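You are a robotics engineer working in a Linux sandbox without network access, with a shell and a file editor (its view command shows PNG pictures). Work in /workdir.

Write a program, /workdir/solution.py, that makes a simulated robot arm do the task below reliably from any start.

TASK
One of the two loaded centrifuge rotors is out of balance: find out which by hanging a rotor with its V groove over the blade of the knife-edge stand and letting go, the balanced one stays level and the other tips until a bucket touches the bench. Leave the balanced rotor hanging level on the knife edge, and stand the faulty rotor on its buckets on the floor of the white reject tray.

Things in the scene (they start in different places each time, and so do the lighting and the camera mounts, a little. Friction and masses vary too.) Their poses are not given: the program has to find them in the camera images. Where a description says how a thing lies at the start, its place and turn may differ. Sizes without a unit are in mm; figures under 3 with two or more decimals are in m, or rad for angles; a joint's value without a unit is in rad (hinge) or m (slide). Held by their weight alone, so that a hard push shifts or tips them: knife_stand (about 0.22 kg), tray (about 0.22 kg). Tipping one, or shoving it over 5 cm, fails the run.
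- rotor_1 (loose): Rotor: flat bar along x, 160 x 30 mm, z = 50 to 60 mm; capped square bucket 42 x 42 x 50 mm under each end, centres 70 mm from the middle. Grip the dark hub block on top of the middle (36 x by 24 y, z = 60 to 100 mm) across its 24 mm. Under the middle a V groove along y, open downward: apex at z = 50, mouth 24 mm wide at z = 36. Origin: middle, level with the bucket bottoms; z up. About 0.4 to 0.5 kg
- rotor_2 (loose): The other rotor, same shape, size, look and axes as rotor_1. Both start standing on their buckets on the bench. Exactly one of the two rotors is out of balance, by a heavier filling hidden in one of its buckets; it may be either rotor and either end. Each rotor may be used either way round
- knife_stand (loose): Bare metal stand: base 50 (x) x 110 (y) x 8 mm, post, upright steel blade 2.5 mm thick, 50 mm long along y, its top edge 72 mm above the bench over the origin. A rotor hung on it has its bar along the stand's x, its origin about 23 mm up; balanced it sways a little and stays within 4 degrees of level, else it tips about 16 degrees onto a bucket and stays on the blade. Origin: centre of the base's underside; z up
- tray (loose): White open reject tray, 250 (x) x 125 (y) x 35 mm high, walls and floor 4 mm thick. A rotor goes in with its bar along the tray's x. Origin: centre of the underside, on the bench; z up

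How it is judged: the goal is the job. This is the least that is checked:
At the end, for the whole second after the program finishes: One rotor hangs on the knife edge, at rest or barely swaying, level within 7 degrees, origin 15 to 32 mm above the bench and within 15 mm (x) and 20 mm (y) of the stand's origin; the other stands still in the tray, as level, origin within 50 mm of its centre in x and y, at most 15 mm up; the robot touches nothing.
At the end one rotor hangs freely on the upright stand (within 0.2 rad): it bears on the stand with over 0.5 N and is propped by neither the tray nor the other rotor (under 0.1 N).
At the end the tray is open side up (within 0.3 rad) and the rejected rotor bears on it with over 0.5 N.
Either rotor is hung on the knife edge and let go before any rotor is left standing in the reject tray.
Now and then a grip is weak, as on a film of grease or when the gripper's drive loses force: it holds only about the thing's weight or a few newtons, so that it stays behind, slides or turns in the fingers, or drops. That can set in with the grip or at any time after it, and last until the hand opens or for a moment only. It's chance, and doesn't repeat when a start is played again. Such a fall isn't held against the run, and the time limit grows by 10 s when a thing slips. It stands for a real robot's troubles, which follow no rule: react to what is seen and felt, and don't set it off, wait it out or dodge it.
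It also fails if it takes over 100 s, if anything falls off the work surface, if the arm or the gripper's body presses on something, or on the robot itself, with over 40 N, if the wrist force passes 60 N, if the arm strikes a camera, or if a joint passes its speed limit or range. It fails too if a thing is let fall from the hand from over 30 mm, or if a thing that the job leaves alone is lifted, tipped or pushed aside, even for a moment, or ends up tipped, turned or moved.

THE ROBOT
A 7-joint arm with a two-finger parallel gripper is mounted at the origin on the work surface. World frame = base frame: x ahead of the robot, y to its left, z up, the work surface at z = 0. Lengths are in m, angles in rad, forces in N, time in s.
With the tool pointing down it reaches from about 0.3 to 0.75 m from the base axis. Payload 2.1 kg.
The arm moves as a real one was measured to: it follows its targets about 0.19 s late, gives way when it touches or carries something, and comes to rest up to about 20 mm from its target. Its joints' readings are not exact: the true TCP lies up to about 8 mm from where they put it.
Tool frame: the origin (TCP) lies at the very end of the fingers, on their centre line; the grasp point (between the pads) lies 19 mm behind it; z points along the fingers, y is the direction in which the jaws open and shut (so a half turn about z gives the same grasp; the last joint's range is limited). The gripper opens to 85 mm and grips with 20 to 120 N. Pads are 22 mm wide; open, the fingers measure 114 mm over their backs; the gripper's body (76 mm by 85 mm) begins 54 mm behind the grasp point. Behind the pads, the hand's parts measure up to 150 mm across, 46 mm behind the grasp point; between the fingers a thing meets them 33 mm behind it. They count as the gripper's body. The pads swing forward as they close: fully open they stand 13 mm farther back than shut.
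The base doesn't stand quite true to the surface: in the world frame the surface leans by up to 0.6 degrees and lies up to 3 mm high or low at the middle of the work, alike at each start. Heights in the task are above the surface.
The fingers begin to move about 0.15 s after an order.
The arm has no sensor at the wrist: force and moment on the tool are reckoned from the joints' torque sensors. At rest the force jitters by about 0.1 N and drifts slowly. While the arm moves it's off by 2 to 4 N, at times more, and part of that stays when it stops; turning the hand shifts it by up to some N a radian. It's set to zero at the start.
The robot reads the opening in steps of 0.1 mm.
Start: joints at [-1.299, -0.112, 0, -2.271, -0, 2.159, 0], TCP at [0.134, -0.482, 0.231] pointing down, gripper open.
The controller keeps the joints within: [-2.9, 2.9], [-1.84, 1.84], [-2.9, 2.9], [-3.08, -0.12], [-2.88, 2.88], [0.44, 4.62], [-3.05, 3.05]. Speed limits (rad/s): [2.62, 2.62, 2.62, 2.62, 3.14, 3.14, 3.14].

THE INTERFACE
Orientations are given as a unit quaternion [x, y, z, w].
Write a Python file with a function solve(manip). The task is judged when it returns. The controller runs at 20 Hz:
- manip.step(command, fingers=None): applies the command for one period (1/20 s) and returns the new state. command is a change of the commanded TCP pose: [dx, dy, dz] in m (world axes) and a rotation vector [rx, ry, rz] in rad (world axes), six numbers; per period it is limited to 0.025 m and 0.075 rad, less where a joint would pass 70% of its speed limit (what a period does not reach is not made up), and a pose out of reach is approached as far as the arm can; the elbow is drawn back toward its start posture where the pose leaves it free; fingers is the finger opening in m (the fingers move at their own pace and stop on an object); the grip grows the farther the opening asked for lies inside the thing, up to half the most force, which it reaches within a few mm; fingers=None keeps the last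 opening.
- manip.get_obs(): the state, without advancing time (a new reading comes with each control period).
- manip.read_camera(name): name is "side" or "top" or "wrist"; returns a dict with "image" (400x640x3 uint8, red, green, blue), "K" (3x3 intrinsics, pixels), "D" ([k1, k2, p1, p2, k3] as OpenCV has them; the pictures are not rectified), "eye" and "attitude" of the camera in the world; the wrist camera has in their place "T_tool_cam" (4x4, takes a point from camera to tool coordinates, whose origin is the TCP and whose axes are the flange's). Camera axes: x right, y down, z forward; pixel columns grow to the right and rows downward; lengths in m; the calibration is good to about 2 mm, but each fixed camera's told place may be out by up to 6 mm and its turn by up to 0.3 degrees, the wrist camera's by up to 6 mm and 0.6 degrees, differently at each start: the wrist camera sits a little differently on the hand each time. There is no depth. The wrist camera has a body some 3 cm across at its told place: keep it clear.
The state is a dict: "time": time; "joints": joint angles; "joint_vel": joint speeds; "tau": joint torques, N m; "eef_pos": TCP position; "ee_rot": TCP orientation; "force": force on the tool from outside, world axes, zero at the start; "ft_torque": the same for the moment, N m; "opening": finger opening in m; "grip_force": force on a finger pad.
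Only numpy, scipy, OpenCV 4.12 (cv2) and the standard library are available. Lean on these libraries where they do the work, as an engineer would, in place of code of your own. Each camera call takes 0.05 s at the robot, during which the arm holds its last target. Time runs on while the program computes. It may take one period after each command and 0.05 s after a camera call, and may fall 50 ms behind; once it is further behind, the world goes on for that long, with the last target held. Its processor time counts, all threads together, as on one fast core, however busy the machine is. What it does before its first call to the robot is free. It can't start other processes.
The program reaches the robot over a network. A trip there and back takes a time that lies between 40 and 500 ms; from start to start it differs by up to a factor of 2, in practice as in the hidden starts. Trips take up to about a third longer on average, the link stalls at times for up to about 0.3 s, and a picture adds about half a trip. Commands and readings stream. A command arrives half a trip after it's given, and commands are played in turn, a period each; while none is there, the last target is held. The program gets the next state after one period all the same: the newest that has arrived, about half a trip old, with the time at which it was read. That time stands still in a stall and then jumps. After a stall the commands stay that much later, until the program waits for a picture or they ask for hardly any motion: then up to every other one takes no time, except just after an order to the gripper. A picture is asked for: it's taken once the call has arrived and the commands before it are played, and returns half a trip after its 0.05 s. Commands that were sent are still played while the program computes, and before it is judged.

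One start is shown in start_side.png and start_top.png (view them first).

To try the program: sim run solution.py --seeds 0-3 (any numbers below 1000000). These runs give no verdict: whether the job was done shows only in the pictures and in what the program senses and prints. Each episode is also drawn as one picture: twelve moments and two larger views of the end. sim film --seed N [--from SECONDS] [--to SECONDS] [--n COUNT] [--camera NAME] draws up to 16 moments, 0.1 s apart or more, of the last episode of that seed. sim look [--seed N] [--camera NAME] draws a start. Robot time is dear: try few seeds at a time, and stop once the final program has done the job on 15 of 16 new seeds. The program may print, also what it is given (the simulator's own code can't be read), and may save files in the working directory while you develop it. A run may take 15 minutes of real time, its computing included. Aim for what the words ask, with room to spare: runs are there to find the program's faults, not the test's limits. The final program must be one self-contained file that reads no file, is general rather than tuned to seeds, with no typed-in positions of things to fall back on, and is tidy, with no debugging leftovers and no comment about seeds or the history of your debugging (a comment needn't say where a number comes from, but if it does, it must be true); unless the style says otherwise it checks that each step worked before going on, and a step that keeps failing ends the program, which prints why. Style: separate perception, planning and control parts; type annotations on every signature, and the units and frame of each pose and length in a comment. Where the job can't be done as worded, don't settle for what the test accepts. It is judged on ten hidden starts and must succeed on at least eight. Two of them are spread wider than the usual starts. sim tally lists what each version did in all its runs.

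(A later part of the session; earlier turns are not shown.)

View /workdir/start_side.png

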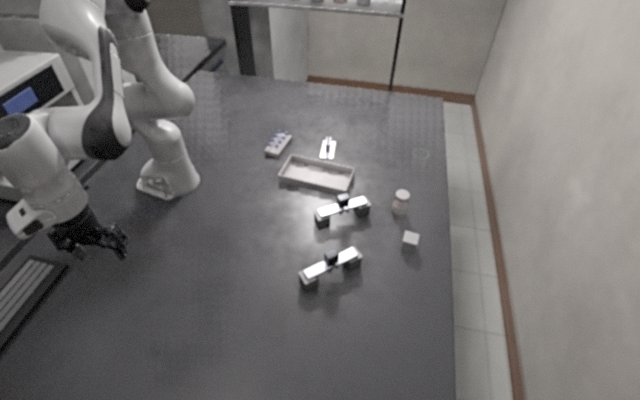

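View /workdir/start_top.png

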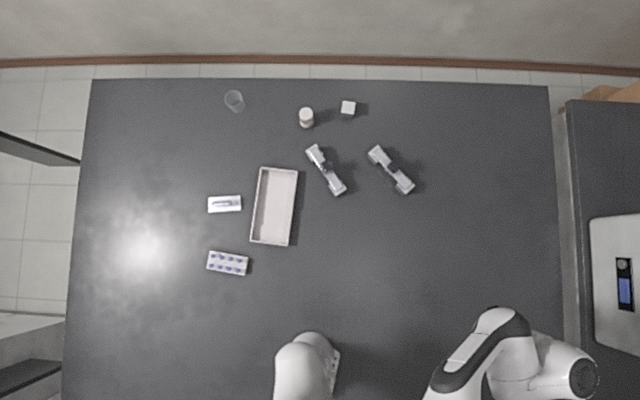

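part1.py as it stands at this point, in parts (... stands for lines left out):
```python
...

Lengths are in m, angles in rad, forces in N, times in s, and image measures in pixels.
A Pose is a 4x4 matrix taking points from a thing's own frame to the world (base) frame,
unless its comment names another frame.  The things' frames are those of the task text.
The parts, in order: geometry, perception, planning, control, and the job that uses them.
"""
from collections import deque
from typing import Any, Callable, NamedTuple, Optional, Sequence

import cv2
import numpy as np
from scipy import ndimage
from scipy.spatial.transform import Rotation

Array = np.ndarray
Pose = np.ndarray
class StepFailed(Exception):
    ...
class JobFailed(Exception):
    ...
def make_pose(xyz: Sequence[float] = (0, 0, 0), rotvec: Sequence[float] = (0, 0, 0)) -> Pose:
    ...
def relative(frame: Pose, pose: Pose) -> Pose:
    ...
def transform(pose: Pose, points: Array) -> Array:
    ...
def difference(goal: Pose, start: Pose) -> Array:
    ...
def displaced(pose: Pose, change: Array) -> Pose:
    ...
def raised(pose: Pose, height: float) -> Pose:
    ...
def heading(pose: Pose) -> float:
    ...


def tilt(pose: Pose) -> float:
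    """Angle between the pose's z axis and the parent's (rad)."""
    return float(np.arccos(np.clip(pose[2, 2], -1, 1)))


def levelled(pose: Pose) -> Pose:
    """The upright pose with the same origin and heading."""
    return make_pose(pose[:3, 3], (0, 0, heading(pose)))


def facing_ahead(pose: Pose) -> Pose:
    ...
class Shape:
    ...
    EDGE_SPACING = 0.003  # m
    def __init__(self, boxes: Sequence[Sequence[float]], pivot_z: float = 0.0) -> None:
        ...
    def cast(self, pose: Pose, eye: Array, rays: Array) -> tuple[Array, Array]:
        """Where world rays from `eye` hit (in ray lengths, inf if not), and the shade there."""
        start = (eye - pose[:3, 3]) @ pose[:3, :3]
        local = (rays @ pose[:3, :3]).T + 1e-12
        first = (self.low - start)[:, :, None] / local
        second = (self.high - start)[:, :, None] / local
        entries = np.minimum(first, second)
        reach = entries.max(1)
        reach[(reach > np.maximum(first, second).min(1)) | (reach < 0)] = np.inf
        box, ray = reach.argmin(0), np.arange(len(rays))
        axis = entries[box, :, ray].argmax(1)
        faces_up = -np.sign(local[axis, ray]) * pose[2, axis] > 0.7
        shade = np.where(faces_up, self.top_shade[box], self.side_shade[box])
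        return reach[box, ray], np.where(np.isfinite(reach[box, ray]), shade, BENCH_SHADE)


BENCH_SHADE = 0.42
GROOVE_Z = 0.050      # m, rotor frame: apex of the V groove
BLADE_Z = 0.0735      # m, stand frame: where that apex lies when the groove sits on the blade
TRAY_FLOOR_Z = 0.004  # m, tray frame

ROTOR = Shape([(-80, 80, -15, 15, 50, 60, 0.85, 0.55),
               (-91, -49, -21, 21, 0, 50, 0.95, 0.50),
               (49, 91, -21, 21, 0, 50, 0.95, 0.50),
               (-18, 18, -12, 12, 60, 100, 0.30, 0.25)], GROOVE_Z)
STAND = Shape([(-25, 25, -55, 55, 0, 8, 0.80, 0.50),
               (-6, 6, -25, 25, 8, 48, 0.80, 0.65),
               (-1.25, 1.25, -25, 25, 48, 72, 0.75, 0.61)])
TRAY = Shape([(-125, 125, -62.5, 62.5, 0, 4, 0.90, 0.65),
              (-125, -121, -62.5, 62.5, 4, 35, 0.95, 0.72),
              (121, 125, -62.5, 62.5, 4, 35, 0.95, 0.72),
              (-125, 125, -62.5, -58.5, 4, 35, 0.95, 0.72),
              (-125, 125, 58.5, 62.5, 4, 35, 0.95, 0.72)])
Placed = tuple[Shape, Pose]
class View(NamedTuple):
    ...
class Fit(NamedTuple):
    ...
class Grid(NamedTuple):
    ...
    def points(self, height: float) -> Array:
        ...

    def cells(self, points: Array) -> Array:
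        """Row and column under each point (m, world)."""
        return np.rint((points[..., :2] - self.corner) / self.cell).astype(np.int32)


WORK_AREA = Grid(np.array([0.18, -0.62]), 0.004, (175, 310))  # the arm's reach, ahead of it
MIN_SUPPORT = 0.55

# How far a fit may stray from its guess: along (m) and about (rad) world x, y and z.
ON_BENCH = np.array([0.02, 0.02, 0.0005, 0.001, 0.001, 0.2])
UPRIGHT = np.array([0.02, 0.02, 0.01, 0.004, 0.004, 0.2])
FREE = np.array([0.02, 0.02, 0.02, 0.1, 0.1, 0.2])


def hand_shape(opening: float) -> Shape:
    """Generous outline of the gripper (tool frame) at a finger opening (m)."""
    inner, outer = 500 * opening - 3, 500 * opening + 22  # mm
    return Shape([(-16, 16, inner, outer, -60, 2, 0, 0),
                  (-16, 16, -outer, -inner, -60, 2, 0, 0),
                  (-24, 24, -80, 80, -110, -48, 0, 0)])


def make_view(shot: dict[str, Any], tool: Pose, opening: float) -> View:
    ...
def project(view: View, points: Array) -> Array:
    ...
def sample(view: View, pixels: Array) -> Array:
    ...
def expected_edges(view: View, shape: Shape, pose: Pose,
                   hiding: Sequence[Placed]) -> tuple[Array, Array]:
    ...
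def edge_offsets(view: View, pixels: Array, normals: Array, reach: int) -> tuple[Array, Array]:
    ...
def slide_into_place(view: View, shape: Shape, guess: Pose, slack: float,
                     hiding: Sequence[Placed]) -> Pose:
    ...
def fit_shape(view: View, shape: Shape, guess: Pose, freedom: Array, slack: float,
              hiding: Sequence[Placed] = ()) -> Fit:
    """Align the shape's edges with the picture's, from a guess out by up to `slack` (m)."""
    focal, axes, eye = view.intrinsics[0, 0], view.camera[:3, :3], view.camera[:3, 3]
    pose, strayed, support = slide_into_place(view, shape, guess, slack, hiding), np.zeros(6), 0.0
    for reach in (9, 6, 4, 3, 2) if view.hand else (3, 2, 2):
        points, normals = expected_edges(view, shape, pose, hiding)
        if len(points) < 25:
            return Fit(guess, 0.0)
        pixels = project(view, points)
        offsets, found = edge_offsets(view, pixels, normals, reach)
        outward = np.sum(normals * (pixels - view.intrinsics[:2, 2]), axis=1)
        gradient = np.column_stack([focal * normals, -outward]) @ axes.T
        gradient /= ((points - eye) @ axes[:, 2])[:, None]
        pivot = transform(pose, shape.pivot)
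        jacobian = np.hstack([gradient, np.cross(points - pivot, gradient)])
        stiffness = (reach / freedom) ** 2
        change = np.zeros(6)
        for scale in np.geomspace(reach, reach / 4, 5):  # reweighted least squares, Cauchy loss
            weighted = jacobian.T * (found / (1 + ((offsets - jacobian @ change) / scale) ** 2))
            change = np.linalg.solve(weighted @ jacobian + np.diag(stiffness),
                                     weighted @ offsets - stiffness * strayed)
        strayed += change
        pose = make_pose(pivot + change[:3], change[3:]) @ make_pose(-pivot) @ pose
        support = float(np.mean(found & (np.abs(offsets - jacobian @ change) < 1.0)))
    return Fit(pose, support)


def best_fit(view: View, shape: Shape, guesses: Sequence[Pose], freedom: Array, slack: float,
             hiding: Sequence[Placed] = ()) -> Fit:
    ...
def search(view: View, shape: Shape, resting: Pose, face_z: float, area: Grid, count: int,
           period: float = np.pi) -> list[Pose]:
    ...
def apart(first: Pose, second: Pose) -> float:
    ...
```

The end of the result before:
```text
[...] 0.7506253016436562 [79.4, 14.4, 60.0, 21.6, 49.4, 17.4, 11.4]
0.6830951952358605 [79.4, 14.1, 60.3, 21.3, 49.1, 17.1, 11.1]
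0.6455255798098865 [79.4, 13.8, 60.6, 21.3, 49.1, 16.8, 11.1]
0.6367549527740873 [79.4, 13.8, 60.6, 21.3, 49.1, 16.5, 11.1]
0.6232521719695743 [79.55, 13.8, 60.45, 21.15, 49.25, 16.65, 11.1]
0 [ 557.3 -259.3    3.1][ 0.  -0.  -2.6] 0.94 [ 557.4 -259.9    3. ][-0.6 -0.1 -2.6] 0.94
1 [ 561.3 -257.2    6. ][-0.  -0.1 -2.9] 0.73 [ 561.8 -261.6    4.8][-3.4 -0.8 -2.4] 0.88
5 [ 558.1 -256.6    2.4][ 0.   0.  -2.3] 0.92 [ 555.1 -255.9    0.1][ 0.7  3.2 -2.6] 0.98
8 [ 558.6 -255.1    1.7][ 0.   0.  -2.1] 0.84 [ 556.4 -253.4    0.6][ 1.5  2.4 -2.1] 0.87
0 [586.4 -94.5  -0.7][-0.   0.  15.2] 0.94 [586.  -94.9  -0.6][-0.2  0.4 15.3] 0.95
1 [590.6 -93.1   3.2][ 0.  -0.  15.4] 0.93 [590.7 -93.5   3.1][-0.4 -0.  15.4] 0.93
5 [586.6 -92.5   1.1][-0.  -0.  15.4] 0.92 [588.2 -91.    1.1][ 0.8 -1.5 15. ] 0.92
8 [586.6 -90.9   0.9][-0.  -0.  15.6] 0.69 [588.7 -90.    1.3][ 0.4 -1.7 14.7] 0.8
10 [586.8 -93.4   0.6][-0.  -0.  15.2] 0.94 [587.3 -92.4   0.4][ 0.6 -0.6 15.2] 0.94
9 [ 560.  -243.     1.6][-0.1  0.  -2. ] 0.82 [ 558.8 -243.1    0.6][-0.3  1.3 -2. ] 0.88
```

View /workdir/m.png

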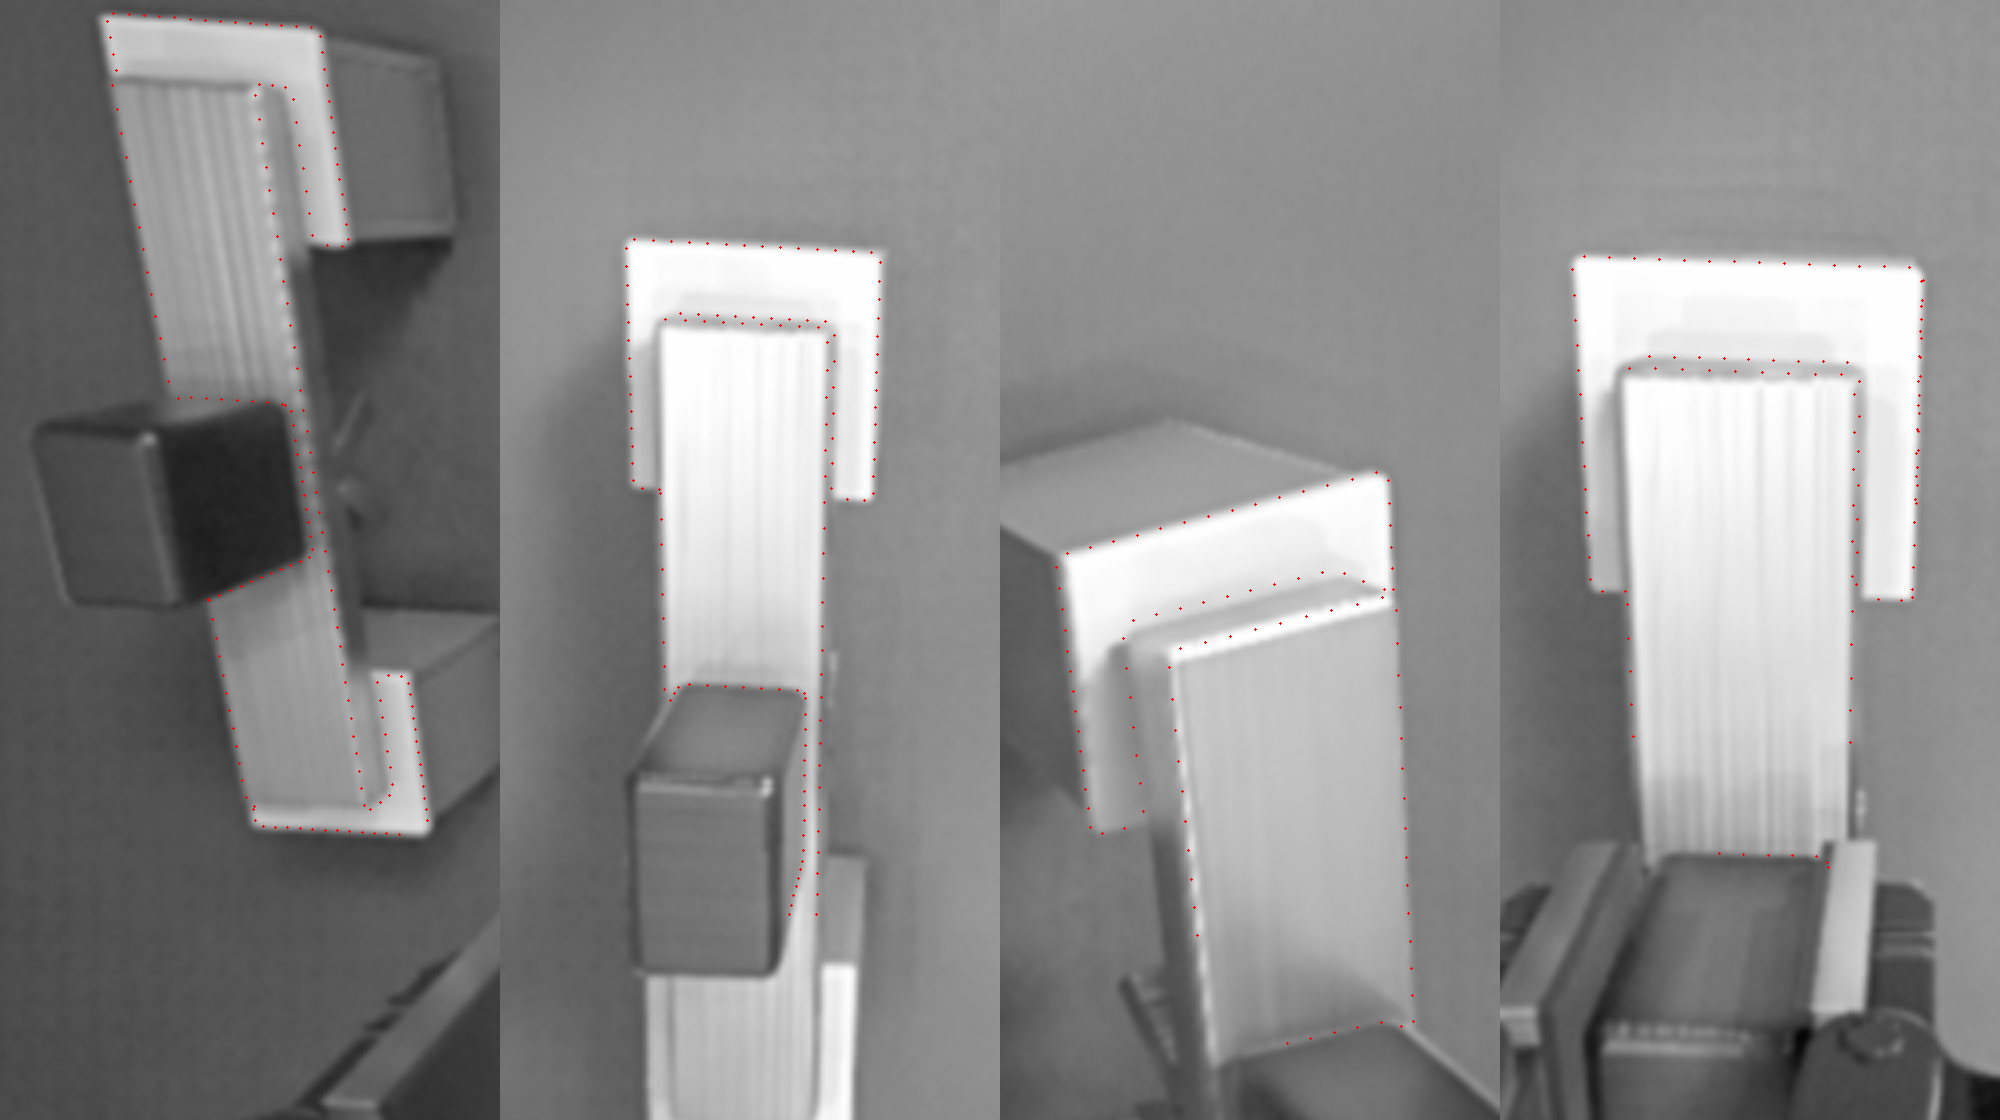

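```bash
cd /workdir; python3 - <<'E'
s=open('part1.py').read()
a=s.index('ROTOR = Shape'); b=s.index('STAND = Shape')
s=s[:a]+'''# The bar and the hub have rounded edges, so they look a little smaller than they measure.
ROTOR = Shape([(-79.5, 79.5, -14, 14, 49.4, 60.2, 0.85, 0.55),
               (-91.2, -48.8, -21.2, 21.2, 0, 49.4, 0.95, 0.50),
               (48.8, 91.2, -21.2, 21.2, 0, 49.4, 0.95, 0.50),
               (-16.8, 16.8, -11.1, 11.1, 60.2, 100, 0.30, 0.25)], GROOVE_Z)
'''+s[b:]
s=s.replace("-60, 2, 0, 0","-70, 2, 0, 0").replace("-110, -48, 0, 0","-110, -70, 0, 0")
s=s.replace('''along (m) and about (rad) world x, y and z.''','''along (m) and about (rad) the thing's x, y and z.''')
s=s.replace('''FREE = np''','''PITCHED = np.array([0.02, 0.02, 0.02, 0.004, 0.2, 0.2])
FREE = np''')
s=s.replace('''        pivot = transform(pose, shape.pivot)
        jacobian = np.hstack([gradient, np.cross(points - pivot, gradient)])
''','''        moment = np.cross(points - transform(pose, shape.pivot), gradient)
        jacobian = np.hstack([gradient @ pose[:3, :3], moment @ pose[:3, :3]])
''').replace("pose = make_pose(pivot + change[:3], change[3:]) @ make_pose(-pivot) @ pose","pose = pose @ make_pose(shape.pivot + change[:3], change[3:]) @ make_pose(-shape.pivot)")
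a=s.index("\n    def cells"); b=s.index("\n\nWORK_AREA"); s=s[:a]+s[b:]
a=s.index("def apart"); ap=s[a:]; s=s[:a]; s=s.replace("def levelled",ap+"def levelled")
open('part1.py','w').write(s)
E
cat > part2.py <<'E'
class Scene:
    """Where everything is believed to be."""

    def __init__(self, rotors: list[Pose], stand: Pose, tray: Pose, clutter: Array) -> None:
        self.rotors, self.stand, self.tray = rotors, stand, tray
        self.clutter = clutter  # m, world: points over whatever else stands on the bench

    def shift(self, offset: Array) -> None:
        """Move everything by `offset` (m, world)."""
        move = make_pose(offset)
        self.rotors = [move @ rotor for rotor in self.rotors]
        self.stand, self.tray = move @ self.stand, move @ self.tray
        self.clutter = self.clutter + offset

    def besides(self, index: int) -> list[Placed]:
        """The known things other than rotor `index`."""
        return [(ROTOR, self.rotors[1 - index]), (STAND, self.stand), (TRAY, self.tray)]


def covers(shape: Shape, pose: Pose, points: Array, margin: float) -> Array:
    """Which points (m, world) lie within `margin` (m) of an upright thing's footprint."""
    local = (points - pose[:3, 3]) @ pose[:3, :2]
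    return np.all(np.abs(local) < shape.high[:, :2].max(0) + margin, axis=-1)


def find_clutter(top: View, known: Sequence[Placed]) -> Array:
    """Points (m, world) at CLUTTER_Z over all sharp edges that no known thing explains."""
    points = WORK_AREA.points(0.03)
    plan = sample(top, project(top, points))
    points = points[cv2.Canny(plan.astype(np.uint8), 35, 70) > 0]
    for shape, pose in known:
        points = points[~covers(shape, pose, points, 0.035)]
    points[:, 2] = CLUTTER_Z
    return points


def survey(top: View, side: View) -> Scene:
    """Find everything in the fixed cameras' pictures, to about 25 mm."""
    known: list[Placed] = []
    for name, shape, face_z, wanted in (("tray", TRAY, 0.03, 1), ("rotors", ROTOR, 0.055, 2),
                                        ("stand", STAND, 0.008, 1)):
        fits = []
        for view in (top, side):
            for guess in search(view, shape, np.eye(4), face_z, WORK_AREA, 8):
                above = fit_shape(top, shape, guess, ON_BENCH, 0.02)
                aslant = fit_shape(side, shape, above.pose, ON_BENCH, 0.025)
                fits.append(Fit(facing_ahead(above.pose), (above.support + aslant.support) / 2))
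        for _ in range(wanted):
            free = [fit for fit in fits if fit.support > MIN_SUPPORT
                    and not any(covers(*thing, fit.pose[:3, 3], 0.015) for thing in known)]
            if not free:
                raise StepFailed(f"the {name} could not be found")
            known.append((shape, max(free, key=attrgetter("support")).pose))
    tray, first, second, stand = (pose for _, pose in known)
    return Scene([first, second], stand, tray, find_clutter(top, known))


def pitched(rotor: Pose, angle: float, about_z: float = GROOVE_Z) -> Pose:
    """The rotor turned by `angle` (rad) about its y axis at height `about_z` (m, rotor frame)."""
    return rotor @ make_pose((0, 0, about_z), (0, angle, 0)) @ make_pose((0, 0, -about_z))


def require(fit: Fit, complaint: str) -> Pose:
    """The fit's pose, provided the picture bears it out."""
    if fit.support < MIN_SUPPORT:
        raise StepFailed(complaint)
    return fit.pose


def see_held_rotor(view: View, expected: Pose) -> Pose:
    """The rotor in the fingers, even if it has slid or turned from where it is `expected`."""
    fit = fit_shape(view, ROTOR, expected, PITCHED, 0.008)
    if fit.support < GOOD_SUPPORT:
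        guesses = [raised(pitched(expected, angle, HUB_Z), -drop)
                   for drop in (0, 0.012) for angle in (0, 0.2, -0.2, 0.4, -0.4)]
        fit = best_fit(view, ROTOR, guesses, PITCHED, 0.008)
    return require(fit, "the rotor is not in the hand")


def see_hung_rotor(view: View, seat: Pose) -> Fit:
    """A rotor on the blade, level (then it lies at `seat`) or tipped to either side."""
    guesses = [pitched(seat, angle) for angle in (0, TIPPED, -TIPPED, TIPPED / 2, -TIPPED / 2)]
    return best_fit(view, ROTOR, guesses, PITCHED, 0.012)


def see_lost_rotor(view: View, near: Pose, scene: Scene, index: int) -> Fit:
    """Rotor `index` somewhere about `near`: standing, leaning, hanging or on its side."""
    area = Grid(near[:2, 3] - 0.22, 0.004, (110, 110))
    others = scene.besides(index)
    guesses = []
    for spot in search(view, ROTOR, np.eye(4), 0.06, area, 4):
        guesses += [spot] + [raised(pitched(spot, angle), 0.02) for angle in (0, TIPPED, -TIPPED)]
    guesses += search(view, ROTOR, ON_ITS_SIDE, 0.04, area, 4, 2 * np.pi)
    guesses = [guess for guess in guesses if apart(guess, scene.rotors[1 - index]) > 0.04]
    fit = best_fit(view, ROTOR, guesses, FREE, 0.02, others)
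    return fit_shape(view, ROTOR, facing_ahead(fit.pose), FREE, 0.0, others)


# ======================================== Planning ========================================

PERIOD = 0.05          # s, of the controller
CLEARANCE = 0.028      # m, between a carried rotor and whatever is under it
SIDE_CLEARANCE = 0.03  # m, between a carried rotor and whatever it passes
HOVER = 0.10           # m, from a grasp back to where the hand looks at it
TRAVEL_Z = 0.17        # m, world: lowest height for the empty hand's TCP to travel at
HUB_GRIP = make_pose((0, 0, 0.069), (np.pi, 0, 0))  # the TCP in the rotor frame


def seat_on(stand: Pose) -> Pose:
    """Where a rotor hangs level on the stand."""
    return raised(levelled(stand), BLADE_Z - GROOVE_Z)


def spot_in(tray: Pose) -> Pose:
    """Where a rotor stands in the tray."""
    return raised(levelled(tray), TRAY_FLOOR_Z)


def groove_offset(rotor: Pose, stand: Pose) -> Array:
    """The groove's apex from its proper place on the blade (m, stand axes)."""
    return transform(relative(stand, rotor), np.array([0, 0, GROOVE_Z])) - (0, 0, BLADE_Z)


def is_hung(rotor: Pose, stand: Pose) -> bool:
    """Whether the groove sits on the blade."""
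    return bool(np.all(np.abs(groove_offset(rotor, stand)) < (0.007, 0.013, 0.007)))


def is_in_tray(rotor: Pose, tray: Pose) -> bool:
    """Whether the rotor stands on its buckets about the middle of the tray's floor."""
    offset = relative(spot_in(tray), rotor)[:3, 3]
    return tilt(rotor) < LEVEL and bool(np.all(np.abs(offset) < (0.035, 0.035, 0.009)))


def line(start: Pose, goal: Pose) -> list[Pose]:
    """Closely spaced poses straight from `start` to `goal`."""
    change = difference(goal, start)
    return [displaced(start, share * change) for share in np.linspace(0, 1, 25)]


def carrying_route(start: Pose, goal: Pose, scene: Scene, index: int) -> list[Pose]:
    """Poses for rotor `index` from over `start` to over `goal`.

    The route keeps low and goes round things where it can, so that a rotor that slips
    lands upright on the bare bench; it rises over whatever it cannot avoid.
    """
    obstacles = np.vstack([scene.clutter] + [transform(pose, shape.points[::3])
                                             for shape, pose in scene.besides(index)])
    straight = line(levelled(start), goal)
    sideways = np.cross(goal[:3, 3] - start[:3, 3], (0, 0, 1))
    bow = np.sin(np.linspace(0, np.pi, len(straight)))
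    bench_z = scene.stand[2, 3]
    best_cost, best_route = np.inf, straight
    for bulge in np.linspace(-0.6, 0.6, 13):
        route = [make_pose(bulge * share * sideways) @ pose for share, pose in zip(bow, straight)]
        xy = np.array([pose[:2, 3] for pose in route])
        radius = np.linalg.norm(xy, axis=1)
        beyond = max(min(0.36, *radius[[0, -1]]) - radius.min(),
                     radius.max() - max(0.70, *radius[[0, -1]]), 0)
        ground = np.array([obstacles[covers(ROTOR, pose, obstacles, SIDE_CLEARANCE), 2]
                           .max(initial=bench_z) for pose in route])
        along = np.append(0, np.cumsum(np.linalg.norm(np.diff(xy, axis=0), axis=1)))
        cost = along[-1] * (1 + 20 * ground.mean() + 3 * np.mean(ground > bench_z)) + 50 * beyond
        if cost < best_cost:
            ground = ndimage.maximum_filter1d(ground, 3)
            heights = (ground - np.abs(along[:, None] - along)).max(1) + CLEARANCE
            best_cost = cost
            best_route = [raised(pose, z - pose[2, 3]) for pose, z in zip(route, heights)]
    return best_route


def timed(route: Sequence[Pose], speed: float) -> list[Pose]:
    """One pose per period along `route`, eased in and out, at up to `speed` (m/s).

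    A radian of turn counts as 0.25 m.
    """
    legs = [difference(after, before) for before, after in zip(route, route[1:])]
    lengths = [max(np.linalg.norm(leg[:3]), 0.25 * np.linalg.norm(leg[3:]), 1e-6) for leg in legs]
    along = np.append(0, np.cumsum(lengths))
    ramp = np.hanning(8 if along[-1] < 0.05 else 14)[1:-1]
    pace = np.convolve(np.ones(int(np.ceil(along[-1] / (speed * PERIOD)))), ramp)
    places = np.interp(np.cumsum(pace) / pace.sum() * along[-1], along, np.arange(len(route)))
    starts = np.minimum(places.astype(int), len(legs) - 1)
    return [displaced(route[k], (place - k) * legs[k]) for k, place in zip(starts, places)]


# ======================================== Control =========================================

OPEN = 0.07            # m, finger opening for taking and leaving a rotor
EMPTY = 0.015          # m, an opening under which the closed fingers hold nothing
BUMP_FORCE = 20.0      # N, change of the wrist force that stops a move
LOAD_SAG = 0.007       # m, how far the arm gives under a rotor's weight
FAST, CARRY, APPROACH, GENTLE = 0.45, 0.25, 0.12, 0.04  # m/s


class Arm:
    """Makes the TCP follow poses, trimming away the error that friction and load leave."""

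    def __init__(self, manip: Any) -> None:
        self.manip = manip
        self.state = manip.get_obs()
        self.target = self.pose       # where the TCP should be
        self.commanded = self.pose    # what the robot has been told: the target plus the trim
        self.trim = np.zeros(6)       # m and rad, world axes
        self.past = deque([self.target], maxlen=40)  # recent targets, newest first
        self.trips: deque[float] = deque([0.15], maxlen=5)  # s, the network's round trips
        self.holding = False

    @property
    def pose(self) -> Pose:
        """The TCP as last read."""
        turn = Rotation.from_quat(self.state["ee_rot"]).as_rotvec()
        return make_pose(self.state["eef_pos"], turn)

    @property
    def lag(self) -> int:
        """Periods from giving a target to reading that the arm is there."""
        return int(round((0.2 + np.median(self.trips)) / PERIOD))

    def look(self, camera: str = "wrist") -> View:
        """Take a picture."""
        asked = self.manip.get_obs()["time"]
        shot = self.manip.read_camera(camera)
        self.state = self.manip.get_obs()
        waited = self.state["time"] - asked
        self.trips.append(float(np.clip((waited - PERIOD) / 1.5, 0.04, 0.7)))
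        self.past.extendleft([self.target] * int(waited / PERIOD))
        return make_view(shot, self.pose, self.state["opening"])

    def tick(self, target: Pose, trimming: bool = True, fingers: Optional[float] = None) -> None:
        """One control period toward `target`, with an order for the fingers (m) if given."""
        self.target = target
        self.past.appendleft(target)
        command = difference(displaced(target, self.trim), self.commanded)
        command /= max(1, np.linalg.norm(command[:3]) / 0.025, np.linalg.norm(command[3:]) / 0.075)
        self.commanded = displaced(self.commanded, command)
        previous = self.state["time"]
        self.state = self.manip.step(command, fingers)
        if trimming and self.state["time"] > previous:
            # Only an error that a slightly different lag would not explain is integrated.
            lag, pose = self.lag, self.pose
            errors = [difference(self.past[min(age, len(self.past) - 1)], pose)
                      for age in (lag - 2, lag + 3)]
            error = np.clip(0, np.min(errors, 0), np.max(errors, 0))
            limit = np.repeat([0.03, 0.08], 3)
            self.trim += np.clip(error, -limit / 2, limit / 2) * 0.65 / lag
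            self.trim = np.clip(self.trim, -limit, limit)
        if self.holding and self.state["opening"] < EMPTY:
            self.holding = False
            raise StepFailed("the rotor slipped out of the fingers")

    def move(self, route: Sequence[Pose], speed: float, trimming: bool = True) -> None:
        """Take the TCP through `route` at up to `speed` (m/s); back off from a collision."""
        force = np.array(self.state["force"])
        for target in timed([self.target, *route], speed):
            self.tick(target, trimming)
            if np.linalg.norm(self.state["force"] - force) > BUMP_FORCE:
                before = self.past[min(self.lag + 6, len(self.past) - 1)]
                for _ in range(2 * self.lag):
                    self.tick(before, trimming=False)
                raise StepFailed("the hand bumped into something")

    def wait(self, periods: int, trimming: bool = True) -> None:
        """Hold the target until the arm is seen to have caught up, and `periods` more."""
        for _ in range(self.lag + periods):
            self.tick(self.target, trimming)

    def settle(self, tolerance: Sequence[float]) -> None:
        """Give the TCP up to 2 s to come within `tolerance` (m, tool axes) of its target."""
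        self.wait(1)
        for _ in range(int(2 / PERIOD)):
            error = difference(relative(self.target, self.pose), np.eye(4))
            if np.all(np.abs(error[:3]) < tolerance) and np.all(np.abs(error[3:]) < 0.015):
                return
            self.tick(self.target)

    def work_fingers(self, opening: float) -> None:
        """Order an opening (m) and wait until the fingers are there or press on something."""
        self.tick(self.target, False, opening)
        for _ in range(self.lag + int(1 / PERIOD)):
            gripping = opening < EMPTY and self.state["grip_force"] > 45
            if gripping or abs(self.state["opening"] - opening) < 0.01:
                return
            self.tick(self.target, trimming=False)

    def grip(self) -> None:
        """Close the fingers on a rotor."""
        self.work_fingers(0.0)
        if self.state["opening"] < EMPTY:
            raise StepFailed("the fingers closed on nothing")
        self.holding = True
        self.trim[2] += LOAD_SAG

    def release(self) -> None:
        """Open the fingers."""
        self.holding = False
        self.work_fingers(OPEN)

    def adopt_pose(self) -> None:
        """Take the resting arm's present pose as its target, leaving the command as it is."""
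        self.target = self.pose
        self.trim = difference(self.commanded, self.target)
        self.past.extendleft([self.target] * self.past.maxlen)


# ======================================== The job =========================================

MAX_FAILURES = 4  # of one step in a row


def backed_off(tool: Pose, distance: float) -> Pose:
    """The tool pose drawn back along the fingers by `distance` (m)."""
    return tool @ make_pose((0, 0, -distance))


class Job:
    """Hangs a rotor to learn which one is faulty, then brings each to its place."""

    def __init__(self, arm: Arm) -> None:
        self.arm = arm
        self.scene = self.look_around()
        self.faulty: Optional[int] = None
        self.registered = False   # whether the scene has been shifted to agree with the wrist
        self.hub_grip = HUB_GRIP  # TCP in the rotor frame, corrected for the camera's mounting
        self.held = np.linalg.inv(HUB_GRIP)  # the carried rotor in the tool frame
        self.held_seen = self.held           # the same, as the wrist camera last made it out

    def look_around(self) -> Scene:
        """Survey the bench with the fixed cameras."""
        for _ in range(MAX_FAILURES):
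            try:
                return survey(self.arm.look("top"), self.arm.look("side"))
            except StepFailed as failure:
                self.report(str(failure))
        raise JobFailed("the fixed cameras do not show all the things")

    def report(self, message: str) -> None:
        """Print a message with the robot's time."""
        print(f"[{self.arm.state['time']:5.1f} s] {message}")

    def run(self) -> None:
        """Do the whole job."""
        scene = self.scene
        tested = int(np.argmin([apart(rotor, scene.stand) for rotor in scene.rotors]))
        self.deliver(tested, self.hang)
        angle = tilt(scene.rotors[tested])
        self.report(f"the first rotor hangs {np.degrees(angle):.1f} degrees from level")
        if angle < TIPPED / 2:
            self.deliver(1 - tested, self.reject)
        else:
            self.deliver(tested, self.reject)
            self.deliver(1 - tested, self.hang)
            if tilt(scene.rotors[1 - tested]) > LEVEL:
                raise JobFailed("neither rotor hangs level")
        self.report("done: the balanced rotor hangs level and the faulty one is in the tray")

    def deliver(self, index: int, place: Callable[[int], None]) -> None:
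        """Pick a rotor up and `place` it, starting over from wherever a mishap leaves it."""
        for attempt in range(MAX_FAILURES):
            try:
                if attempt:
                    self.recover(index)
                self.pick(index)
                place(index)
                return
            except StepFailed as failure:
                self.report(str(failure))
        raise JobFailed(f"a rotor could not be brought to its place in {MAX_FAILURES} tries")

    def travel(self, goal: Pose) -> None:
        """Bring the empty hand to `goal`, over everything on the bench, and let it steady."""
        over = [raised(pose, max(0, TRAVEL_Z - pose[2, 3])) for pose in (self.arm.target, goal)]
        self.arm.tick(self.arm.target, fingers=OPEN)
        self.arm.move([*over, goal], FAST)
        self.arm.wait(2)

    def move_rotor(self, route: Sequence[Pose], speed: float, trimming: bool = True) -> None:
        """Take the held rotor through the poses of `route` at up to `speed` (m/s)."""
        grip = np.linalg.inv(self.held)
        self.arm.move([pose @ grip for pose in route], speed, trimming)

    def pick(self, index: int) -> None:
        """Grip a rotor by its hub, lift it a little and make sure that it came along."""
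        arm, scene = self.arm, self.scene
        guess = scene.rotors[index]
        freedom = UPRIGHT if tilt(guess) < 0.02 else PITCHED
        self.travel(backed_off(guess @ self.hub_grip, HOVER))
        rotor = require(fit_shape(arm.look(), ROTOR, guess, freedom, 0.04),
                        "the rotor is not where it was")
        if not self.registered:
            scene.shift(rotor[:3, 3] - guess[:3, 3])
            self.registered = True
        scene.rotors[index] = rotor
        grasp = rotor @ self.hub_grip
        arm.move([backed_off(grasp, 0.05), grasp], APPROACH)
        arm.settle((0.003, 0.002, 0.003))
        arm.grip()
        view = arm.look()
        rotor = require(fit_shape(view, ROTOR, rotor, UPRIGHT, 0.012), "the grip missed the hub")
        self.held = relative(arm.pose, rotor)
        self.held_seen = relative(arm.pose, see_held_rotor(view, rotor))
        # The jaws centre the hub, so a sideways offset seen now is the camera's own.
        self.hub_grip = HUB_GRIP @ make_pose((0, -transform(self.held, HUB_GRIP[:3, 3])[1], 0))
        self.move_rotor([raised(rotor, CLEARANCE)], APPROACH)
        arm.wait(0)
        if self.check_grip(arm.look()) > 0.005:
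            raise StepFailed("the rotor slid in the fingers as it was lifted")

    def check_grip(self, view: View) -> float:
        """Update the held rotor's pose; returns how far (m) it has moved in the fingers."""
        tool = self.arm.pose
        seen = relative(tool, see_held_rotor(view, tool @ self.held_seen))
        motion = transform(seen, ROTOR.points) - transform(self.held_seen, ROTOR.points)
        moved = float(np.linalg.norm(motion, axis=1).max())
        if moved > 0.002:
            self.held = seen @ relative(self.held_seen, self.held)
            self.held_seen = seen
        return moved

    def sight(self, shape: Shape, guess: Pose, slack: float) -> Pose:
        """Find the stand or tray under the held rotor, within `slack` (m) of `guess`."""
        view = self.arm.look()
        self.check_grip(view)
        hiding = [(ROTOR, self.arm.pose @ self.held)]
        guesses = [levelled(guess) @ make_pose(rotvec=(0, 0, yaw)) for yaw in (0, 0.15, -0.15)]
        return require(best_fit(view, shape, guesses, UPRIGHT, slack, hiding),
                       "the place for the rotor is not to be seen")

    def carry(self, index: int, goal: Pose) -> None:
        """Bring the held rotor over `goal`."""
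        self.move_rotor(carrying_route(self.arm.target @ self.held, goal, self.scene, index), CARRY)
        self.arm.wait(2)

    def lower_onto(self, rest: Pose) -> None:
        """Lower the held rotor to `rest`, and on until its weight is off the arm."""
        self.move_rotor([raised(rest, -LOAD_SAG - 0.002)], GENTLE, trimming=False)
        self.arm.wait(2, trimming=False)

    def let_go(self) -> None:
        """Open the fingers and draw the hand back to where it sees the whole rotor."""
        self.arm.release()
        self.arm.adopt_pose()
        self.arm.move([backed_off(self.arm.target, HOVER)], CARRY)
        self.arm.wait(2)

    def hang(self, index: int) -> None:
        """Hang the held rotor on the blade, let go and see how it comes to lie."""
        arm, scene = self.arm, self.scene
        self.carry(index, seat_on(scene.stand))
        scene.stand = self.sight(STAND, scene.stand, 0.04)
        for _ in range(MAX_FAILURES):
            self.move_rotor([raised(seat_on(scene.stand), 0.02)], APPROACH)
            arm.settle((0.0015, 0.003, 0.003))
            scene.stand = self.sight(STAND, scene.stand, 0.008)
            offset = groove_offset(arm.pose @ self.held, scene.stand)
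            if np.all(np.abs(offset[:2]) < (0.0025, 0.005)):
                break
        else:
            raise StepFailed("the groove would not line up with the blade")
        self.lower_onto(seat_on(scene.stand))
        scene.stand = self.sight(STAND, scene.stand, 0.008)
        if not is_hung(arm.pose @ self.held, scene.stand):
            raise StepFailed("the groove did not seat on the blade")
        self.let_go()
        rotor = require(see_hung_rotor(arm.look(), seat_on(scene.stand)),
                        "the rotor is not to be seen on the stand")
        scene.rotors[index] = rotor
        if not is_hung(rotor, scene.stand):
            raise StepFailed("the rotor did not stay on the blade")

    def reject(self, index: int) -> None:
        """Stand the held rotor in the tray, let go and see that it stands."""
        arm, scene = self.arm, self.scene
        self.carry(index, spot_in(scene.tray))
        scene.tray = self.sight(TRAY, scene.tray, 0.04)
        spot = spot_in(scene.tray)
        self.move_rotor([raised(spot, 0.012)], APPROACH)
        arm.settle((0.008, 0.008, 0.003))
        self.lower_onto(spot)
        self.let_go()
        rotor = require(fit_shape(arm.look(), ROTOR, spot, PITCHED, 0.02),
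                        "the rotor is not to be seen in the tray")
        scene.rotors[index] = rotor
        if not is_in_tray(rotor, scene.tray):
            raise StepFailed("the rotor does not stand on the tray's floor")

    def recover(self, index: int) -> None:
        raise JobFailed("no recovery yet")


def solve(manip: Any) -> None:
    """Entry point: do the job, or print why it had to be given up."""
    try:
        Job(Arm(manip)).run()
    except JobFailed as failure:
        print(f"Giving up: {failure}")
E
python3 - <<'E'
s=open('/workdir/part1.py').read()+open('/workdir/part2.py').read()
s=s.replace("from typing","from operator import attrgetter\nfrom typing")
s=s.replace('''TRAY_FLOOR_Z = 0.004  # m, tray frame
''','''HUB_Z = 0.082         # m, rotor frame: where the pads press on the hub
TRAY_FLOOR_Z = 0.004  # m, tray frame
CLUTTER_Z = 0.11      # m, world: the height assumed of things that are not part of the job
TIPPED = np.radians(16)  # tilt of the faulty rotor on the blade
LEVEL = np.radians(6)    # most tilt that counts as level
ON_ITS_SIDE = make_pose((0, 0.04, 0.021), (np.pi / 2, 0, 0))  # a fallen rotor at the origin
''').replace("MIN_SUPPORT = 0.55","MIN_SUPPORT = 0.5    # of a fit that is believed\nGOOD_SUPPORT = 0.75  # of a fit that needs no second opinion")
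open('/workdir/solution.py','w').write(s)
E
mkdir -p rec; cat > harness.py <<'E'

# ---------------- development harness (appended to the solution) ----------------
import pickle, os, sys, traceback
np.set_printoptions(suppress=True,linewidth=200,precision=1)
def fmt(p): return str(p[:3,3]*1e3)+str(Rotation.from_matrix(p[:3,:3]).as_euler('xyz',degrees=True))
_solve=solve
class Rec:
    def __init__(s,m): s.m=m; s.log=[]; s.pics=[]; s.t=0; s.hook=None
    def get_obs(s): return s.m.get_obs()
    def step(s,c,f=None):
        if s.hook: f=s.hook(f)
        o=s.m.step(c,f); s.t=o['time']; a=G['job'].arm; s.log.append((a.target,a.trim.copy(),f,o)); return o
    def read_camera(s,n):
        c=s.m.read_camera(n); o=s.m.get_obs(); s.t=o['time']; s.pics.append((n,c,o)); return c
G={}; TXT=[]
def P(*a): TXT.append('%5.1f '%G['rec'].t+' '.join(map(str,a)))
_req=require
def require(fit,c):
    P('  pic',len(G['rec'].pics)-1,sys._getframe(1).f_code.co_name,fmt(fit.pose),'sup %.2f'%fit.support); G['sup'].append((round(fit.support,2),sys._getframe(1).f_code.co_name)); return _req(fit,c)
_go=groove_offset
def groove_offset(r,s):
    o=_go(r,s); P('  groove',o*1e3,'tilt %.1f'%np.degrees(tilt(r)),'F',G['job'].arm.state['force']); G['gr'].append(str(o*1e3)); return o
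def wrap(cls,n):
    f=getattr(cls,n)
    def g(self,*a,**k):
        if cls is Job: G['job']=self
        t=G['rec'].t; r=f(self,*a,**k); arm=G['job'].arm
        P(n,'%.1fs'%(G['rec'].t-t),'err',fmt(relative(arm.target,arm.pose)),'F',arm.state['force'],'lag',arm.lag); return r
    setattr(cls,n,g)
for n in('run','travel','carry','lower_onto','let_go','pick'): wrap(Job,n)
for n in('settle','grip','release'): wrap(Arm,n)
def solve(m):
    r=G['rec']=Rec(m); G['sup']=[]; G['gr']=[]; TXT.clear()
    try:
        _solve(r)
        if 'AFTER' in globals(): AFTER()
    except Exception: traceback.print_exc()
    finally:
        k=0
        while True:
            try: f=open(f'/workdir/rec/{k}.pkl','xb'); break
            except FileExistsError: k+=1
        pickle.dump((r.log,r.pics),f); f.close(); open(f'/workdir/rec/{k}.txt','w').write('\n'.join(TXT)+'\n'); print('rec',k,'weakest',sorted(G['sup'])[:3]); print('groove',*G['gr'])
E
cat solution.py harness.py > dev.py; sim run dev.py --seeds 1; cat rec/0.txt
```

```text
seed 1: ran (54.71 s, 2.48 s of it while the program computed)
  peaks (forces smoothed over 0.04 s; joint_speed as a share of its limit): {'wrist_N': 6.89, 'joint_speed': 0.53}
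  printed:
    [ 20.6 s] the first rotor hangs 16.2 degrees from level
    [ 53.2 s] done: the balanced rotor hangs level and the faulty one is in the tray
    rec 0 weakest [(0.72, 'see_held_rotor'), (0.73, 'pick'), (0.75, 'reject')]
    groove [ 3.1 -3.2 16.8] [ 0.2 -1.1 17.9] [-2.9 -5.2 -1.8] [-2.6 -7.3  1.3] [ 3.  -3.1 17.8] [ 2.   0.7 17.8] [-1.  -1.2  1.4] [-0.3 -4.5  2. ]
seed 1 drawn, picture: /workdir/pics/film_14_1.png
1 run
  4.6 travel 4.3s err [ 1.2 -3.1  6.7][0.7 1.4 1.1] F [1.5 8.2 0.4] lag 6
  4.9   pic 2 pick [591.5 -92.8   3.5][-0.   0.  15.7] sup 0.93
  7.8 settle 1.4s err [2.6 1.9 2.8][-0.3 -0.1  0.3] F [2.6 8.9 1.1] lag 6
  8.5 grip 0.7s err [ 1.1 -2.1  0.5][0.3 0.1 0.3] F [ 0.7 10.2 -2.5] lag 6
  8.8   pic 3 pick [593.4 -95.8   0.8][-0.   0.  15.7] sup 0.79
  8.8   pic 3 see_held_rotor [593.7 -95.7   1.1][-0.  -0.3 15.7] sup 0.80
  9.9   pic 4 see_held_rotor [596.5 -96.8  27. ][-0.4 -1.1 15.8] sup 0.79
  9.9 pick 9.5s err [1.5 1.5 2.3][-0.4  0.7  0. ] F [ 0.6  8.5 -6. ] lag 7
 12.8 carry 2.9s err [-5.1 -2.6  1.8][0.6 0.6 0.3] F [ 0.4  8.7 -6.2] lag 7
 13.0   pic 5 see_held_rotor [450.  288.1 138.6][ 0.6 -0.4 10. ] sup 0.77
 13.0   pic 5 sight [455.2 290.9   3.1][-0.   0.  10.9] sup 1.00
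 14.8 settle 0.4s err [ 1.   0.  -1.1][-0.2 -0.2 -0.2] F [ 2.1  8.6 -4.7] lag 7
 15.1   pic 6 see_held_rotor [455.1 290.1  43.3][-0.4  2.8 10.6] sup 0.80
 15.1   pic 6 sight [453.9 293.4   2.6][-0.  -0.  11.2] sup 0.97
 15.1   groove [ 3.1 -3.2 16.8] tilt 3.2 F [ 1.5  7.7 -5.1]
 16.2 settle 0.7s err [ 0.6 -0.9  2.9][-0.2 -0.2  0.1] F [ 1.2  8.5 -4. ] lag 7
 16.6   pic 7 see_held_rotor [454.6 292.2  46.3][-0.2 -0.8 11. ] sup 0.77
 16.6   pic 7 sight [453.5 293.2   3.9][-0.  -0.  11.2] sup 0.99
 16.6   groove [ 0.2 -1.1 17.9] tilt 0.2 F [ 1.2  9.  -4.4]
 18.0 lower_onto 1.4s err [-4.6  3.6 -6.8][-0.1  0.5  0.2] F [ 2.   9.8 -3.5] lag 7
 18.2   pic 8 see_held_rotor [450.2 288.8  25.5][-0.1 -0.8 11.2] sup 0.79
 18.2   pic 8 sight [451.4 294.3   3.2][-0.  -0.  11.2] sup 0.97
 18.2   groove [-2.9 -5.2 -1.8] tilt 0.5 F [ 2.   8.8 -2.9]
 18.9 release 0.7s err [-2.9  2.8 -7.9][-0.   0.8  0.2] F [2.1 6.9 0.3] lag 7
 20.4 let_go 2.1s err [ 3.2  1.5 -5.5][-0.4  1.2  0.2] F [ 0.5  9.6 -0.9] lag 7
 20.6   pic 9 hang [464.  289.3  30. ][  0.1 -16.2  10.8] sup 0.99
 20.6   groove [-2.6 -7.3  1.3] tilt 16.2 F [2.4 6.9 0.9]
 21.8 travel 1.2s err [-4.2 -1.7  1.8][ 0.2 -2.7 -0.6] F [0.5 9.6 2.2] lag 7
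 22.1   pic 10 pick [466.2 291.4  32.1][ -0.1 -17.3  10.9] sup 0.97
 24.4 settle 0.9s err [ 2.2  0.5 -2.7][-0.2  0.1  0.5] F [-0.4  9.8  1.5] lag 7
 25.0 grip 0.6s err [ 1.7 -0.8  0.4][-0.1  0.1  0.3] F [1.3 6.9 3.3] lag 7
 25.3   pic 11 pick [464.1 292.4  30.2][ -0.1 -17.3  11.1] sup 0.77
 25.3   pic 11 see_held_rotor [463.9 292.3  29.5][ -0.1 -16.8  11. ] sup 0.78
 26.4   pic 12 see_held_rotor [467.8 297.2  49.3][  0.6 -17.2  10.8] sup 0.81
 26.4 pick 5.8s err [ 1.7 -3.2  9.5][0.5 0.1 0.3] F [ 0.7  6.9 -4.6] lag 7
 28.7 carry 2.3s err [0.7 5.5 3.1][ 0.   0.  -0.1] F [ 1.9  7.5 -6.3] lag 7
 29.1   pic 13 see_held_rotor [595.5 134.   58.4][ 0.3  1.2 -1.9] sup 0.72
 29.1   pic 13 sight [597.8 139.    3.5][-0.  -0.  -1.3] sup 0.99
 30.5 settle 0.7s err [ 0.6 -3.  -0.3][ 0.5 -0.8 -0.1] F [ 4.3 10.2 -5.4] lag 7
 31.7 lower_onto 1.2s err [ 0.9 -0.7 -4.4][ 0.4  0.  -0.6] F [ 1.1  8.4 -4.1] lag 7
 32.3 release 0.6s err [ 2.5 -1.1 -6.1][ 0.5  0.3 -0.7] F [1.8 7.7 0.3] lag 7
 33.7 let_go 2.0s err [ 1.  -0.7 -5.5][ 0.4  0.8 -0.1] F [2.8 7.6 0.3] lag 7
 34.0   pic 14 reject [598.6 137.    6.4][-0.1 -0.6 -0.6] sup 0.75
 36.0 travel 2.0s err [-7.1  5.4 -2.9][ 0.2  0.5 -0.3] F [2.4 8.5 0.7] lag 7
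 36.2   pic 15 pick [ 559.9 -257.     0.9][-0.  -0.  -2.4] sup 0.96
 38.1 settle 0.4s err [1.7 0.8 0.9][-0.  -0.1  0.1] F [3.1 8.  0.2] lag 7
 38.7 grip 0.6s err [2.1 1.  1.7][-0.2  0.   0.1] F [2.8 8.3 3.4] lag 7
 39.2   pic 16 pick [ 558.1 -257.7    1.5][-0. -0. -2.] sup 0.73
 39.2   pic 16 see_held_rotor [ 557.5 -257.7    0.7][-0.   0.7 -2.1] sup 0.75
 40.5   pic 17 see_held_rotor [ 561.9 -259.4   24.2][-0.3  0.  -2.1] sup 0.75
 40.5 pick 6.5s err [3.5 1.2 4. ][-0.3  1.  -0. ] F [ 1.9  7.8 -4.1] lag 8
 44.6 carry 4.1s err [ 1.3 -3.1  2.9][ 1.4 -0.8  0.1] F [ 1.8  8.5 -5.7] lag 8
 44.9   pic 18 see_held_rotor [452.5 296.5 136.8][ 0.9  1.5 11.2] sup 0.76
 44.9   pic 18 sight [455.4 290.7  -1.8][ 0. -0. 11.] sup 0.98
 46.7 settle 0.4s err [-0.7  0.4 -2. ][-0.2 -0.2  0.1] F [ 1.9  8.5 -4.1] lag 7
 47.0   pic 19 see_held_rotor [456.6 290.6  43.8][-0.2 -0.1 11. ] sup 0.78
 47.0   pic 19 sight [453.  293.4   2.8][-0.  -0.  11.2] sup 0.97
 47.0   groove [ 3.  -3.1 17.8] tilt 0.3 F [ 1.7  8.2 -3.5]
 48.8 settle 1.5s err [ 1.5 -0.4  2.7][-0.2  0.2  0.6] F [ 2.1  9.1 -4.2] lag 8
 49.0   pic 20 see_held_rotor [454.  294.7  43.7][-0.   0.5 10.5] sup 0.79
 49.0   pic 20 sight [452.5 293.8   3.3][-0.  -0.  11.1] sup 0.96
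 49.0   groove [ 2.   0.7 17.8] tilt 0.2 F [ 2.7  6.5 -2.8]
 50.5 lower_onto 1.5s err [-2.9  1.  -9.9][-0.1  0.2  0.7] F [0.8 7.7 4. ] lag 8
 50.8   pic 21 see_held_rotor [449.6 292.   27.1][-0.1  0.3 10.3] sup 0.79
 50.8   pic 21 sight [450.6 293.6   2.8][-0.  -0.  10.4] sup 1.00
 50.8   groove [-1.  -1.2  1.4] tilt 0.2 F [1.2 7.2 4.6]
 51.4 release 0.6s err [ -1.7   0.4 -10.3][0.  0.5 0.8] F [ 1.1  8.1 -0.1] lag 7
 52.8 let_go 2.0s err [ 0.8  0.  -0.5][0.1 0.9 0.2] F [ 1.1  8.  -0.4] lag 7
 53.2   pic 22 hang [451.8 289.2  28.3][ 0.  -0.8 10. ] sup 0.82
 53.2   groove [-0.3 -4.5  2. ] tilt 0.8 F [2.3 9.9 0.2]
 53.2 run 52.9s err [-1.4  1.   0.3][0.  0.4 0.1] F [2.3 9.9 0.2] lag 7
```

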